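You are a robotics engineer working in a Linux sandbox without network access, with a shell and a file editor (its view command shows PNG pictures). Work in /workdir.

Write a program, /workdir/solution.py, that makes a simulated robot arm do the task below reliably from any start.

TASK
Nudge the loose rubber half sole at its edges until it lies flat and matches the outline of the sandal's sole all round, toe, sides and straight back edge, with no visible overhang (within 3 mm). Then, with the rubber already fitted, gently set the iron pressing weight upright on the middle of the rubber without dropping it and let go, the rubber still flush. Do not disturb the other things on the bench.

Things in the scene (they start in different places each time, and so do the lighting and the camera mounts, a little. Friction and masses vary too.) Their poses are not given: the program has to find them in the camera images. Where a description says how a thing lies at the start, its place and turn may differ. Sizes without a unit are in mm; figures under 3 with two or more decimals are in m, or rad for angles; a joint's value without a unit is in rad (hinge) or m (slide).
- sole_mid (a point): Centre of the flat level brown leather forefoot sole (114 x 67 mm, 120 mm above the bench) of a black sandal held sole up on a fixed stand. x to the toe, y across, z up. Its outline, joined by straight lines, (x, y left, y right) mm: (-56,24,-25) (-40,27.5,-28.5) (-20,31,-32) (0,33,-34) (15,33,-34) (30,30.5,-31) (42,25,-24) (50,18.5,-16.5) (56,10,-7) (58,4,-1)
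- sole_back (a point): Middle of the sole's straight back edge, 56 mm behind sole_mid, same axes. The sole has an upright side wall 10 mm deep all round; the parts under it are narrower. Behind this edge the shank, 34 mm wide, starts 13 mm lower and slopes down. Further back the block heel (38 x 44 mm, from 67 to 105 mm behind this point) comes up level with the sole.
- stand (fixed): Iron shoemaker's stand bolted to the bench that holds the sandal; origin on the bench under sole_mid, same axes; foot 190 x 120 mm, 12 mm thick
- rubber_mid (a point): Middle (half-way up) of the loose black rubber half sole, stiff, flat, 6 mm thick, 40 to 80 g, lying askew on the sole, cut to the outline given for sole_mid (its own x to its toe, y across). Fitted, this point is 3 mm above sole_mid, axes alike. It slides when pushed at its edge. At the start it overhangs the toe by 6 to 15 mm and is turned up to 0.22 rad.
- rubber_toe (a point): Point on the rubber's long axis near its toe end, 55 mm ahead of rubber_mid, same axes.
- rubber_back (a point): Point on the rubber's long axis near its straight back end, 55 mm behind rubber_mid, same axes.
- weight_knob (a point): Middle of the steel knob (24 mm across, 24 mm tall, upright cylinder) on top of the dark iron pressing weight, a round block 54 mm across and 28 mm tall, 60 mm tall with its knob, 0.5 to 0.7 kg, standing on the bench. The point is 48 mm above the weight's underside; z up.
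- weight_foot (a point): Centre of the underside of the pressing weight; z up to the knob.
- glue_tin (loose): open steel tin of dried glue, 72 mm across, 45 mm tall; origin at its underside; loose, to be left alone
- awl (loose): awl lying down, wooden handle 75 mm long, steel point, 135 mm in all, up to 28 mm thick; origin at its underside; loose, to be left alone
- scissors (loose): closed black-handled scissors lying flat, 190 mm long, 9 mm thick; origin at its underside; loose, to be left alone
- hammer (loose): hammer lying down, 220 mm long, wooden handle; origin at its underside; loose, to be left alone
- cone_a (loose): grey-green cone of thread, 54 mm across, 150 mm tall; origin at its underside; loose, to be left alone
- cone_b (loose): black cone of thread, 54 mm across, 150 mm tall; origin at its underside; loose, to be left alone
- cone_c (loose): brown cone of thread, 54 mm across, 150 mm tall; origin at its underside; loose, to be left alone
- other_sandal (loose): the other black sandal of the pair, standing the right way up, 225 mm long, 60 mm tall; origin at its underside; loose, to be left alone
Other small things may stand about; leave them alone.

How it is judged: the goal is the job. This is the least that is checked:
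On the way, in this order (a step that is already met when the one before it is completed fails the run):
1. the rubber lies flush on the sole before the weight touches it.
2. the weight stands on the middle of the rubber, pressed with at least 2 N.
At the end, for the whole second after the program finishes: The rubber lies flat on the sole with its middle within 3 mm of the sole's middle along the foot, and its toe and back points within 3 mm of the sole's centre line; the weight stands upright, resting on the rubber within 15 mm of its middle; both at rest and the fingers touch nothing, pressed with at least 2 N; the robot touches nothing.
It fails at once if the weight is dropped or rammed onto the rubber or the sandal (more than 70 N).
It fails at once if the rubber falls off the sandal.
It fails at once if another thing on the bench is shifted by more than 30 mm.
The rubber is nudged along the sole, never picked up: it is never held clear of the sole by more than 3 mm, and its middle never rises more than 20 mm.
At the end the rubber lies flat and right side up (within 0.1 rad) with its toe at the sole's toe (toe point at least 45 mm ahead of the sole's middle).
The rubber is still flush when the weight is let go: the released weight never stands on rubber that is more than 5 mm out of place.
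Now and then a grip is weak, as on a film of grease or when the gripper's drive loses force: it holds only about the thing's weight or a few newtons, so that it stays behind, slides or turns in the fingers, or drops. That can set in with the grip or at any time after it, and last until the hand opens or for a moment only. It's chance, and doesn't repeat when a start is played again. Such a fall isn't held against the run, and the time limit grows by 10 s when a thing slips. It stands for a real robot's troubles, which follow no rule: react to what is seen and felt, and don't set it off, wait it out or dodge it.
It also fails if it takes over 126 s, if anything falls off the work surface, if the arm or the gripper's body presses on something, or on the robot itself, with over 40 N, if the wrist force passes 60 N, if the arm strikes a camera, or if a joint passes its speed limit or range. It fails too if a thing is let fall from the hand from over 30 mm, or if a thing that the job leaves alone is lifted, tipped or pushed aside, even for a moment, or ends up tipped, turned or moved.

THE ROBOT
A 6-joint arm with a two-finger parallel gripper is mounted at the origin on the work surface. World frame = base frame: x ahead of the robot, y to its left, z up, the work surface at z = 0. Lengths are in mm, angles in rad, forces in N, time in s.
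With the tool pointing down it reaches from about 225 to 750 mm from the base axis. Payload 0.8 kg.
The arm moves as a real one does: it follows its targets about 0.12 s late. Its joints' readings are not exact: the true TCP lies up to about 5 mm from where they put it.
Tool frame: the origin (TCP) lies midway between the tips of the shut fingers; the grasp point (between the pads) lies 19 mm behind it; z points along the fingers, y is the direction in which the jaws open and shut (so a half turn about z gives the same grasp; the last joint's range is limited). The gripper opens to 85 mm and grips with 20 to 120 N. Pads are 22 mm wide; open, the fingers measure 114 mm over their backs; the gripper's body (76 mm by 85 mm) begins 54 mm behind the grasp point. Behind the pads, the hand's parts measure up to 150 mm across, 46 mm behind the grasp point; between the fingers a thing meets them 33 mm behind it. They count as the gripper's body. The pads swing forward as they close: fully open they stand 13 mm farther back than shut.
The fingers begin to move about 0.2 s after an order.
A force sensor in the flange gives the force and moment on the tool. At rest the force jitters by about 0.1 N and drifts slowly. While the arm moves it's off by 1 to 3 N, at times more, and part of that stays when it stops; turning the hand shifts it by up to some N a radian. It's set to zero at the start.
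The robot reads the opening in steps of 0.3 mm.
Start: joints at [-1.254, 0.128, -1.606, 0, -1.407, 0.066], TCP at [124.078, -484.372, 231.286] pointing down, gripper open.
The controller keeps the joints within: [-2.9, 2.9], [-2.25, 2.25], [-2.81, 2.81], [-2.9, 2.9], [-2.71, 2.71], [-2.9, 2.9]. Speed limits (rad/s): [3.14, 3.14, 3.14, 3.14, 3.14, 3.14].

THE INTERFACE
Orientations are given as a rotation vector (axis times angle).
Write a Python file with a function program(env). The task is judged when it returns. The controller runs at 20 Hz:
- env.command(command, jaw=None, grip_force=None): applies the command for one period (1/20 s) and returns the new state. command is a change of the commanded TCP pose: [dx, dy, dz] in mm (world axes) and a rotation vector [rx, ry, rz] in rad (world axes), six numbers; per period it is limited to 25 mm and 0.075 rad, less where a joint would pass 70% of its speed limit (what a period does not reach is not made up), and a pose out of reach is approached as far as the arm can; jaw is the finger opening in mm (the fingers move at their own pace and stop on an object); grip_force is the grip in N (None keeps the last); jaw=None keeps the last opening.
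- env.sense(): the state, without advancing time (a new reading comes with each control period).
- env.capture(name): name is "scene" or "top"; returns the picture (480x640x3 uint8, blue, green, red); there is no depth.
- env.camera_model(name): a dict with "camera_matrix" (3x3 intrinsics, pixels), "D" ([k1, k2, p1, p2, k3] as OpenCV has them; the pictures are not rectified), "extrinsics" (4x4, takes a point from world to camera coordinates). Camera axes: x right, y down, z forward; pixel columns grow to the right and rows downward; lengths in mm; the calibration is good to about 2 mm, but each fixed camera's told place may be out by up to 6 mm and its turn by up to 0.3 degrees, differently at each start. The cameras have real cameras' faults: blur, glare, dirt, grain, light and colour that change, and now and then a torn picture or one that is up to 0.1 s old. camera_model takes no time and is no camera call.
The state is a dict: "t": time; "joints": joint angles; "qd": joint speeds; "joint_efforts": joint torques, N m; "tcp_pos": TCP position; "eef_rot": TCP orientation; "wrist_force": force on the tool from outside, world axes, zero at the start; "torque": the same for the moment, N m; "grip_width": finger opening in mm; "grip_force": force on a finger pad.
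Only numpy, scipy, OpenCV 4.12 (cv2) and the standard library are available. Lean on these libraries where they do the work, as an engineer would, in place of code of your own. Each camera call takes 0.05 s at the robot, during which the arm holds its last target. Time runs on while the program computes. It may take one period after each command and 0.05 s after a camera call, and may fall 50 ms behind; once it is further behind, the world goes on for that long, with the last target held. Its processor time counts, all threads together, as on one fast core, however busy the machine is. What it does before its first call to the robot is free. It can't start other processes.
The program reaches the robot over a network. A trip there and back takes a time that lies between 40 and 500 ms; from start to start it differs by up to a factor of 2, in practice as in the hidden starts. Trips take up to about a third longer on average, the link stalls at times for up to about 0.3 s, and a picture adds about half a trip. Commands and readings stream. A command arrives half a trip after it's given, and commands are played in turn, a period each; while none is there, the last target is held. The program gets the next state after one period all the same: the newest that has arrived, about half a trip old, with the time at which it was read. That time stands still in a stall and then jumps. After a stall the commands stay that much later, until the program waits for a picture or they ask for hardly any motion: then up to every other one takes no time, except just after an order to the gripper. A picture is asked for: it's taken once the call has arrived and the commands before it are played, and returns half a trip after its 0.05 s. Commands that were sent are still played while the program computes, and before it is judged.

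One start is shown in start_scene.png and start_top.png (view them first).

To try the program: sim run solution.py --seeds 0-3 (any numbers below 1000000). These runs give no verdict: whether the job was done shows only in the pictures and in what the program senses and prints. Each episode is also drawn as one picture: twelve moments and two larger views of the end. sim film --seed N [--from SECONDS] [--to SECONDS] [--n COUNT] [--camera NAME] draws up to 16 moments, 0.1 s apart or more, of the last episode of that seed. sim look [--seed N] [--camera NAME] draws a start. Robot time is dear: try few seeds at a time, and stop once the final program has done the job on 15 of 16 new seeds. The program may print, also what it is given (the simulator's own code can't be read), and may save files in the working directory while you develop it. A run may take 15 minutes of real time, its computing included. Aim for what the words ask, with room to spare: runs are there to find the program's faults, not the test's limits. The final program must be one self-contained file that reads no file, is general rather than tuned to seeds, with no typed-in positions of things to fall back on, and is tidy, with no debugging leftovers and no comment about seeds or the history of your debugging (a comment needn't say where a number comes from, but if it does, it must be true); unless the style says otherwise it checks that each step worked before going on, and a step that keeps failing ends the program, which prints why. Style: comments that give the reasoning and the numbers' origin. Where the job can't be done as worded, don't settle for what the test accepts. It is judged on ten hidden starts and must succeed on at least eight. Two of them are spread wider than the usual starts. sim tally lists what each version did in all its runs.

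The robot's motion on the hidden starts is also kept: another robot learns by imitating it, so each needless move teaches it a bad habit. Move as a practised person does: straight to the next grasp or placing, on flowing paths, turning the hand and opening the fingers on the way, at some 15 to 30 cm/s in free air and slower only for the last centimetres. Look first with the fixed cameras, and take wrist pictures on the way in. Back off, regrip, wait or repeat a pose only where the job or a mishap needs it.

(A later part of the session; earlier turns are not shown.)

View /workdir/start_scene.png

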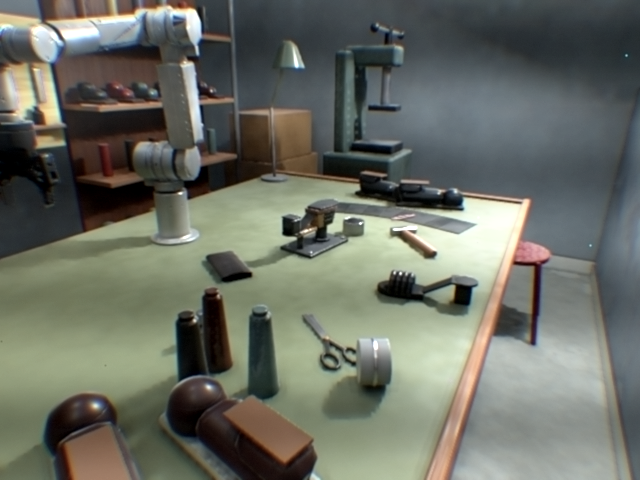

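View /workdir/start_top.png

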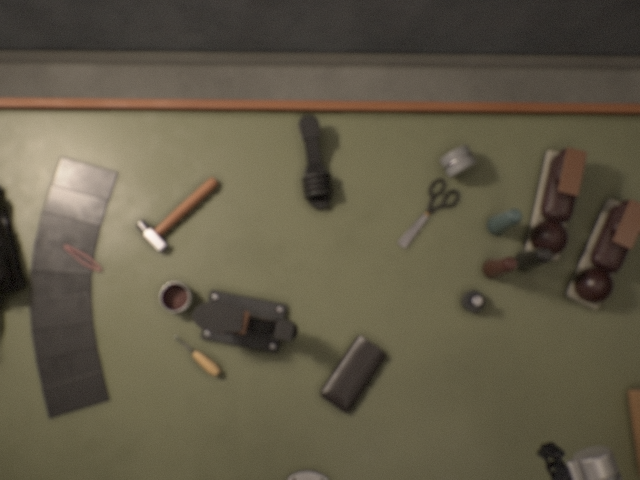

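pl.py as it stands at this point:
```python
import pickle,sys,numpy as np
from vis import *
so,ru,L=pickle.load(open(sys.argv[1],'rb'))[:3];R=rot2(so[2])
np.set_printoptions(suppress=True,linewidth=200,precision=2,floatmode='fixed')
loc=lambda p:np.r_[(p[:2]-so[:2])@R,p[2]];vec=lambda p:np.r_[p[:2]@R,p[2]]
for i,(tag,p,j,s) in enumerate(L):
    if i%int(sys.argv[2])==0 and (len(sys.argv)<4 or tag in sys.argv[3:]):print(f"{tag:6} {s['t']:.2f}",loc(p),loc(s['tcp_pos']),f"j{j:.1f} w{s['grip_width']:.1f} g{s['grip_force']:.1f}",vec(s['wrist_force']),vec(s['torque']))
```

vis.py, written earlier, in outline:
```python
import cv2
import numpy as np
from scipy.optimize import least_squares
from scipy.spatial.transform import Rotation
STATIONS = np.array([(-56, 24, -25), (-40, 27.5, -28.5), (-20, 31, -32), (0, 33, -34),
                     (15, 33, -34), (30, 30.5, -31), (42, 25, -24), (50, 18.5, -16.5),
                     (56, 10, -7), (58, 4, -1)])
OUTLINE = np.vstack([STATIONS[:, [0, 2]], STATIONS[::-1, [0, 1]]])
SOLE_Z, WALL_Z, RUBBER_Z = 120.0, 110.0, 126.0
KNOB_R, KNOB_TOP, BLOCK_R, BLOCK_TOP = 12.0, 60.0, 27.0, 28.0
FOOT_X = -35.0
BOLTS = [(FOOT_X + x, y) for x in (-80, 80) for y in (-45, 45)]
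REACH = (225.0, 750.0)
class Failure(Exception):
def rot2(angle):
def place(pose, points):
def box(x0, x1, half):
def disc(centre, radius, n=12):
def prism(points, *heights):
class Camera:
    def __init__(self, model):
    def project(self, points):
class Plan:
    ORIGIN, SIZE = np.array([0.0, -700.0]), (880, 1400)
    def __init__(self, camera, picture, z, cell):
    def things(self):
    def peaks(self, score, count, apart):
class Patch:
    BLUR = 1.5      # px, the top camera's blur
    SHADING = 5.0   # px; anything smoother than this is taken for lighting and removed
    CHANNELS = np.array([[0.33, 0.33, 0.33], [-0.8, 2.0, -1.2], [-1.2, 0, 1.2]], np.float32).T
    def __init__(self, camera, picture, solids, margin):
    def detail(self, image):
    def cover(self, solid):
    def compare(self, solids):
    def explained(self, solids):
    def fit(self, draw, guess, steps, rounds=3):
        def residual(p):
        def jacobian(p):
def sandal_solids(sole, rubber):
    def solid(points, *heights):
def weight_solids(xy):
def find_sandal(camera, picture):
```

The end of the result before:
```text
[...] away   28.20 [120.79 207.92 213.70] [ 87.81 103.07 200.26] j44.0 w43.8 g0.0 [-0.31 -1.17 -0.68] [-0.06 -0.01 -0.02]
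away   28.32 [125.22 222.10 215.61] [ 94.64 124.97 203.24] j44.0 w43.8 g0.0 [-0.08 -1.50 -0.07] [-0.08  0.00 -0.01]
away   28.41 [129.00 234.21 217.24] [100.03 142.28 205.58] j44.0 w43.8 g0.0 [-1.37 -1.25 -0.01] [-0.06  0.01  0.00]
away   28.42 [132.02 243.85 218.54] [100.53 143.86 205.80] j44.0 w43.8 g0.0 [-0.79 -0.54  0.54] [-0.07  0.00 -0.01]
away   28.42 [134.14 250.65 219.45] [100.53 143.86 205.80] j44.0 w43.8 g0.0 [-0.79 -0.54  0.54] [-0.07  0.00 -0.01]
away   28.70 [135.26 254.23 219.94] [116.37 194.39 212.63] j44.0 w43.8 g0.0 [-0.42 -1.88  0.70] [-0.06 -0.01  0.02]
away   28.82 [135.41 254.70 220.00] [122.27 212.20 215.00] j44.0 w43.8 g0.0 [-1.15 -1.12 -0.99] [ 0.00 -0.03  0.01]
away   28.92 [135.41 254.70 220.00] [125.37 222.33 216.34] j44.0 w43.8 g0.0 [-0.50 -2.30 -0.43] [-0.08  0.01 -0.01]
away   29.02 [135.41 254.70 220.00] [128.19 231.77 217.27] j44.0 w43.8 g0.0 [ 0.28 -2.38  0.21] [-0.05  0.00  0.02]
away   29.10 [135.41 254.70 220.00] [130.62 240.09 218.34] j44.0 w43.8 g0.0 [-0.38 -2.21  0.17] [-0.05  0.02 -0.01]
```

View /workdir/pics/film_14_0.png

```bash
cd /workdir; python3 pl.py log613.pk 4 close centre push hold| cut -c1-150; python3 - <<'E'
import pickle,cv2
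from vis import *
R=[]
for f in('log583.pk','log613.pk'):
    so,ru,L,ims,im,im2=pickle.load(open(f,'rb'));k=0 if '583' in f else 1
    o=pickle.load(open(f'd/c{k}.pk','rb'));row=[]
    for i,n in((ims[0],'scene'),(ims[1],'scene'),(im,'top'),(im2,'top')):
        c=Camera(o[n+'_m']).project([*so[:2],125]).astype(int);a=i[c[1]-40:c[1]+40,c[0]-40:c[0]+40].astype(float)
        row.append(cv2.resize(np.clip(a/a.max(),0,1)**.7*255,None,fx=6,fy=6,interpolation=cv2.INTER_CUBIC))
    R.append(np.hstack(row))
cv2.imwrite('pics/a.png',np.vstack(R))
E
sim film --seed 0 --camera foo
```

View /workdir/pics/a.png

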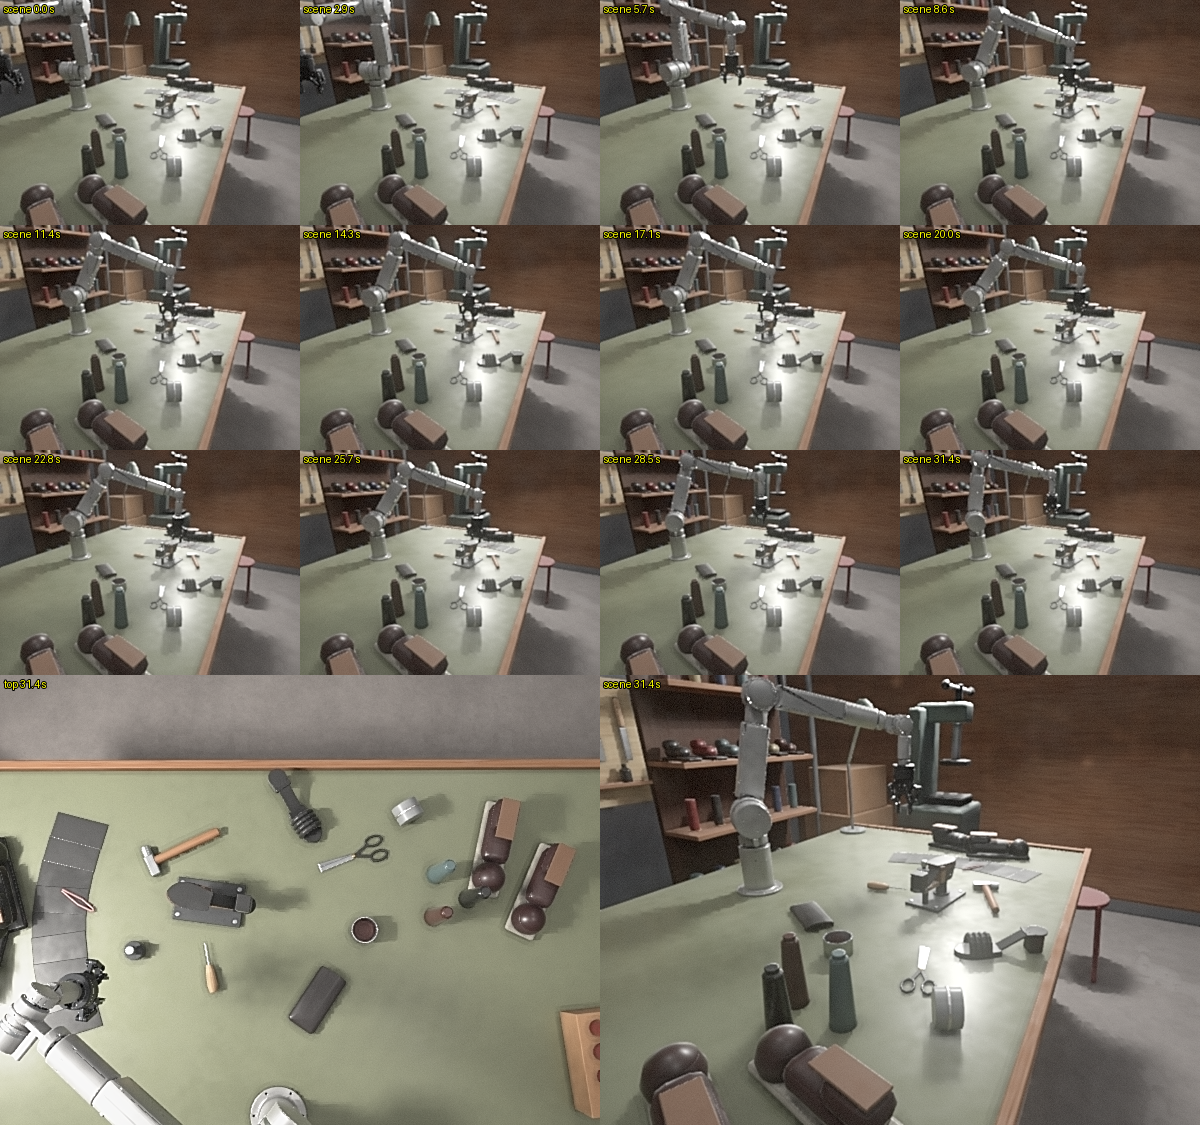

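```text
close  9.02 [-53.00   4.42 103.00] [-53.36   4.34 103.56] j83.0 w84.9 g0.0 [0.35 0.08 0.29] [ 0.01  0.03 -0.00]
close  9.22 [-53.00   4.42 103.00] [-53.36   4.38 103.53] j79.0 w84.9 g0.0 [0.37 0.07 0.48] [-0.00  0.00 -0.03]
close  9.43 [-53.00   4.42 103.00] [-53.33   4.43 103.47] j75.0 w84.2 g0.0 [0.66 0.27 0.25] [-0.00  0.02  0.01]
close  9.60 [-53.00   4.42 103.00] [-53.33   4.44 103.41] j71.0 w81.1 g0.0 [ 0.60 -0.03  0.37] [ 0.01 -0.01 -0.00]
close  9.82 [-53.00   4.42 103.00] [-53.33   4.45 103.40] j67.0 w76.6 g0.0 [0.52 0.12 0.53] [ 0.00  0.02 -0.01]
close  10.03 [-53.00   4.42 103.00] [-53.41   3.95 103.48] j63.0 w72.4 g1.7 [ 0.54 -3.51  2.78] [-0.76 -0.11 -0.01]
close  10.20 [-53.00   4.42 103.00] [-53.48   2.34 104.12] j59.0 w69.3 g2.4 [ 0.34 -5.93  4.14] [-1.05 -0.09 -0.04]
close  10.38 [-53.00   4.42 103.00] [-53.50   0.68 105.02] j55.0 w65.4 g5.2 [  0.43 -11.04   6.87] [-2.12 -0.15 -0.09]
close  10.62 [-53.00   4.42 103.00] [-53.50  -1.53 106.06] j51.0 w60.9 g8.2 [  0.52 -14.68   6.36] [-2.92 -0.12 -0.13]
close  10.82 [-53.00   4.42 103.00] [-53.48  -2.01 106.49] j51.0 w59.2 g20.8 [  0.67 -12.31   6.71] [-2.42 -0.17 -0.13]
close  10.99 [-53.00   4.42 103.00] [-53.48  -2.01 106.49] j51.0 w59.2 g20.8 [  0.48 -12.56   6.69] [-2.43 -0.17 -0.15]
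close  11.18 [-53.00   4.42 103.00] [-53.48  -2.02 106.50] j51.0 w59.2 g20.8 [  0.53 -12.41   6.78] [-2.42 -0.15 -0.12]
centre 11.42 [-53.00   4.30 103.00] [-53.47  -2.01 106.49] j45.0 w59.2 g20.8 [  0.56 -12.30   6.85] [-2.42 -0.16 -0.15]
centre 11.62 [-53.00   3.80 103.00] [-53.48  -2.02 106.50] j45.0 w59.2 g20.8 [  0.63 -12.30   6.72] [-2.42 -0.16 -0.14]
centre 11.79 [-53.00   3.30 103.00] [-53.47  -2.02 106.51] j45.0 w59.2 g20.7 [  0.45 -12.22   5.61] [-2.40 -0.17 -0.14]
centre 12.03 [-53.00   2.82 103.00] [-53.46  -2.02 106.52] j45.0 w59.2 g20.6 [ -0.10 -11.10   4.76] [-2.24 -0.08 -0.12]
centre 12.22 [-53.00   2.39 103.00] [-53.47  -2.03 106.50] j45.0 w59.2 g20.6 [ 0.19 -9.35  5.86] [-2.02 -0.13 -0.10]
centre 12.41 [-53.00   2.03 103.00] [-53.46  -2.06 106.49] j45.0 w59.2 g20.6 [ 0.38 -7.67  6.64] [-1.83 -0.16 -0.07]
centre 12.62 [-53.00   1.74 103.00] [-53.46  -2.08 106.48] j45.0 w59.2 g20.6 [ 0.73 -6.44  7.65] [-1.63 -0.23 -0.07]
centre 12.82 [-53.00   1.50 103.00] [-53.46  -2.09 106.47] j45.0 w59.2 g20.6 [ 1.03 -5.17  8.07] [-1.45 -0.23 -0.06]
centre 13.02 [-53.00   1.29 103.00] [-53.46  -2.10 106.45] j45.0 w59.2 g20.6 [ 0.90 -4.21  8.47] [-1.35 -0.24 -0.05]
centre 13.22 [-53.00   1.13 103.00] [-53.46  -2.11 106.45] j45.0 w59.2 g20.6 [ 1.16 -3.27  8.81] [-1.24 -0.28 -0.04]
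centre 13.40 [-53.00   1.00 103.00] [-53.46  -2.11 106.44] j45.0 w59.2 g20.7 [ 1.20 -2.79  9.36] [-1.19 -0.31 -0.03]
centre 13.62 [-53.00   0.89 103.00] [-53.46  -2.11 106.44] j45.0 w59.2 g20.7 [ 1.41 -2.54  9.58] [-1.08 -0.32 -0.02]
centre 13.82 [-53.00   0.79 103.00] [-53.45  -2.12 106.43] j45.0 w59.2 g20.7 [ 1.57 -1.96  9.58] [-1.01 -0.34 -0.00]
centre 14.03 [-53.00   0.72 103.00] [-53.45  -2.13 106.43] j45.0 w59.2 g20.7 [ 1.37 -1.67  9.64] [-0.96 -0.36 -0.01]
centre 14.22 [-53.00   0.65 103.00] [-53.46  -2.13 106.43] j45.0 w59.2 g20.7 [ 1.72 -1.26  9.86] [-0.91 -0.36  0.00]
centre 14.43 [-53.00   0.61 103.00] [-53.46  -2.13 106.42] j45.0 w59.2 g20.7 [ 1.64 -1.05  9.90] [-0.87 -0.35 -0.01]
centre 14.57 [-53.00   0.61 103.00] [-53.46  -2.14 106.42] j45.0 w59.2 g20.7 [ 1.96 -0.80 10.07] [-0.88 -0.40  0.02]
centre 14.81 [-53.00   0.61 103.00] [-53.45  -2.14 106.42] j45.0 w59.2 g20.7 [ 1.77 -0.65  9.98] [-0.87 -0.40  0.01]
push   18.46 [ 88.40   0.61 106.00] [ 89.65   1.12 105.61] j44.0 w43.8 g0.0 [-0.42  0.23  0.53] [-0.01 -0.01  0.02]
push   18.67 [ 85.20   0.61 106.00] [ 89.63   0.89 105.99] j44.0 w43.8 g0.0 [-0.39 -0.22  0.17] [ 0.00 -0.01  0.01]
push   18.86 [ 82.00   0.61 106.00] [ 88.82   0.54 106.52] j44.0 w43.8 g0.0 [-0.13 -0.10  0.40] [-0.00 -0.01  0.00]
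push   19.05 [ 78.80   0.61 106.00] [ 85.56   0.17 107.24] j44.0 w43.8 g0.0 [ 0.23 -0.15 -0.40] [-0.01  0.01 -0.01]
push   19.28 [ 75.60   0.61 106.00] [ 81.65   0.43 106.65] j44.0 w43.8 g0.0 [ 0.16 -0.67 -0.40] [-0.03 -0.01  0.01]
push   19.45 [ 72.40   0.61 106.00] [ 78.99   0.52 106.50] j44.0 w43.8 g0.0 [-0.38 -0.03  0.08] [ 0.00 -0.02  0.00]
push   19.67 [ 69.75   0.61 106.00] [ 75.55   0.57 106.45] j44.0 w43.8 g0.0 [0.56 0.56 0.07] [ 0.00 -0.00 -0.01]
push   19.88 [ 68.75   0.61 106.00] [ 72.09   0.59 106.44] j44.0 w43.8 g0.0 [-0.04 -0.09 -0.33] [-0.01  0.00  0.00]
push   20.08 [ 67.75   0.61 106.00] [ 69.42   0.60 106.42] j44.0 w43.8 g0.0 [ 0.27  0.42 -0.15] [-0.00  0.01 -0.01]
push   20.28 [ 66.75   0.61 106.00] [ 68.48   0.60 106.42] j44.0 w43.8 g0.0 [ 0.38  0.22 -0.33] [-0.02  0.00 -0.02]
push   20.46 [ 65.75   0.61 106.00] [ 67.62   0.60 106.43] j44.0 w43.8 g0.0 [ 0.29 -0.32 -0.56] [-0.01 -0.01  0.02]
push   20.68 [ 64.75   0.61 106.00] [ 66.51   0.60 106.42] j44.0 w43.8 g0.0 [-0.28 -0.13  0.31] [-0.01  0.01  0.02]
push   20.84 [ 63.75   0.61 106.00] [ 65.67   0.60 106.42] j44.0 w43.8 g0.0 [-0.20  0.12  0.22] [-0.01  0.02 -0.01]
push   21.07 [ 62.75   0.61 106.00] [ 64.53   0.60 106.43] j44.0 w43.8 g0.0 [ 0.03 -0.01  0.22] [-0.01  0.02  0.01]
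push   21.27 [ 61.75   0.61 106.00] [ 63.49   0.61 106.42] j44.0 w43.8 g0.0 [ 0.46 -0.33 -0.18] [ 0.01 -0.01  0.00]
push   21.47 [ 60.75   0.61 106.00] [ 62.54   0.60 106.42] j44.0 w43.8 g0.0 [0.34 0.08 0.10] [-0.00  0.00  0.01]
push   21.64 [ 59.75   0.61 106.00] [ 61.66   0.61 106.42] j44.0 w43.8 g0.0 [ 0.46 -0.30  0.34] [-0.02  0.00  0.02]
push   21.86 [ 58.75   0.61 106.00] [ 60.58   0.61 106.42] j44.0 w43.8 g0.0 [ 0.80 -0.12  0.47] [-0.01  0.01 -0.00]
push   22.07 [ 57.75   0.61 106.00] [ 59.53   0.61 106.42] j44.0 w43.8 g0.0 [ 0.34 -0.49 -0.02] [-0.00 -0.00 -0.01]
push   22.27 [ 56.75   0.61 106.00] [ 58.54   0.61 106.42] j44.0 w43.8 g0.0 [ 0.10 -0.41 -0.04] [ 0.00 -0.02  0.01]
push   22.48 [ 55.75   0.61 106.00] [ 57.49   0.61 106.42] j44.0 w43.8 g0.0 [ 0.48 -0.32  0.14] [ 0.01 -0.00 -0.01]
push   22.67 [ 54.75   0.61 106.00] [ 56.53   0.61 106.42] j44.0 w43.8 g0.0 [ 0.46 -0.00  0.23] [ 0.00 -0.01 -0.00]
push   22.87 [ 53.75   0.61 106.00] [ 55.59   0.59 106.42] j44.0 w43.8 g0.1 [ 0.74 -0.56  0.27] [-0.01 -0.03 -0.00]
push   23.07 [ 52.75   0.61 106.00] [ 54.58   0.59 106.42] j44.0 w43.8 g0.1 [ 1.50 -0.21  0.38] [-0.01 -0.03 -0.02]
push   23.27 [ 51.75   0.61 106.00] [ 53.50   0.60 106.42] j44.0 w43.8 g0.1 [ 0.83 -0.22  0.27] [-0.03 -0.04  0.01]
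push   23.47 [ 50.75   0.61 106.00] [ 52.54   0.61 106.41] j44.0 w43.8 g0.1 [ 0.73 -0.38  0.31] [-0.02 -0.04  0.00]
push   23.68 [ 49.75   0.61 106.00] [ 51.50   0.61 106.42] j44.0 w43.8 g0.1 [ 0.68 -0.19  0.06] [-0.01 -0.03  0.01]
push   23.87 [ 48.75   0.61 106.00] [ 50.53   0.61 106.41] j44.0 w43.8 g0.1 [ 0.60 -0.27  0.04] [-0.02 -0.02  0.01]
push   24.07 [ 47.75   0.61 106.00] [ 49.45   0.61 106.42] j44.0 w43.8 g0.1 [ 0.52  0.02 -0.37] [-0.02 -0.06  0.02]
push   24.27 [ 46.75   0.61 106.00] [ 48.48   0.62 106.42] j44.0 w43.8 g0.1 [0.65 0.11 0.25] [-0.02 -0.04  0.00]
push   24.45 [ 45.75   0.61 106.00] [ 47.57   0.62 106.42] j44.0 w43.8 g0.1 [0.80 0.14 0.13] [-0.01 -0.05  0.01]
push   24.67 [ 44.75   0.61 106.00] [ 46.49   0.61 106.43] j44.0 w43.8 g0.1 [ 0.84 -0.35 -0.00] [-0.01 -0.04  0.02]
push   24.88 [ 43.75   0.61 106.00] [ 45.45   0.61 106.43] j44.0 w43.8 g0.1 [ 0.46 -0.13  0.16] [-0.01 -0.04  0.01]
push   25.07 [ 42.75   0.61 106.00] [ 44.49   0.61 106.43] j44.0 w43.8 g0.1 [ 0.40 -0.40 -0.12] [ 0.01 -0.01  0.00]
push   25.26 [ 41.75   0.61 106.00] [ 43.53   0.62 106.42] j44.0 w43.8 g0.1 [ 0.83 -0.47  0.31] [ 0.00 -0.03  0.02]
push   25.46 [ 40.75   0.61 106.00] [ 42.53   0.61 106.43] j44.0 w43.8 g0.1 [ 0.62 -0.20  0.01] [-0.03 -0.04  0.00]
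push   25.68 [ 39.75   0.61 106.00] [ 41.45   0.61 106.43] j44.0 w43.8 g0.1 [ 0.65 -0.50 -0.26] [ 0.01 -0.06  0.01]
push   25.88 [ 38.75   0.61 106.00] [ 40.93   0.59 106.41] j44.0 w43.8 g0.9 [ 3.23 -0.75  0.28] [-0.02 -0.45  0.04]
hold   26.07 [ 38.75   0.61 106.00] [ 40.65   0.46 106.38] j44.0 w43.8 g1.7 [ 4.92 -0.79  0.53] [-0.06 -0.90  0.10]
hold   26.25 [ 38.75   0.61 106.00] [ 40.46   0.36 106.36] j44.0 w43.8 g2.4 [ 6.92 -0.66  0.37] [-0.06 -1.20  0.18]
hold   26.48 [ 38.75   0.61 106.00] [ 40.42   0.33 106.36] j44.0 w43.8 g2.3 [ 7.08 -0.62  0.56] [-0.07 -1.20  0.15]
[ WARN:0@8.314] global loadsave.cpp:1063 imwrite_ Unsupported depth image for selected encoder is fallbacked to CV_8U.
refused: cameras: scene, top
```

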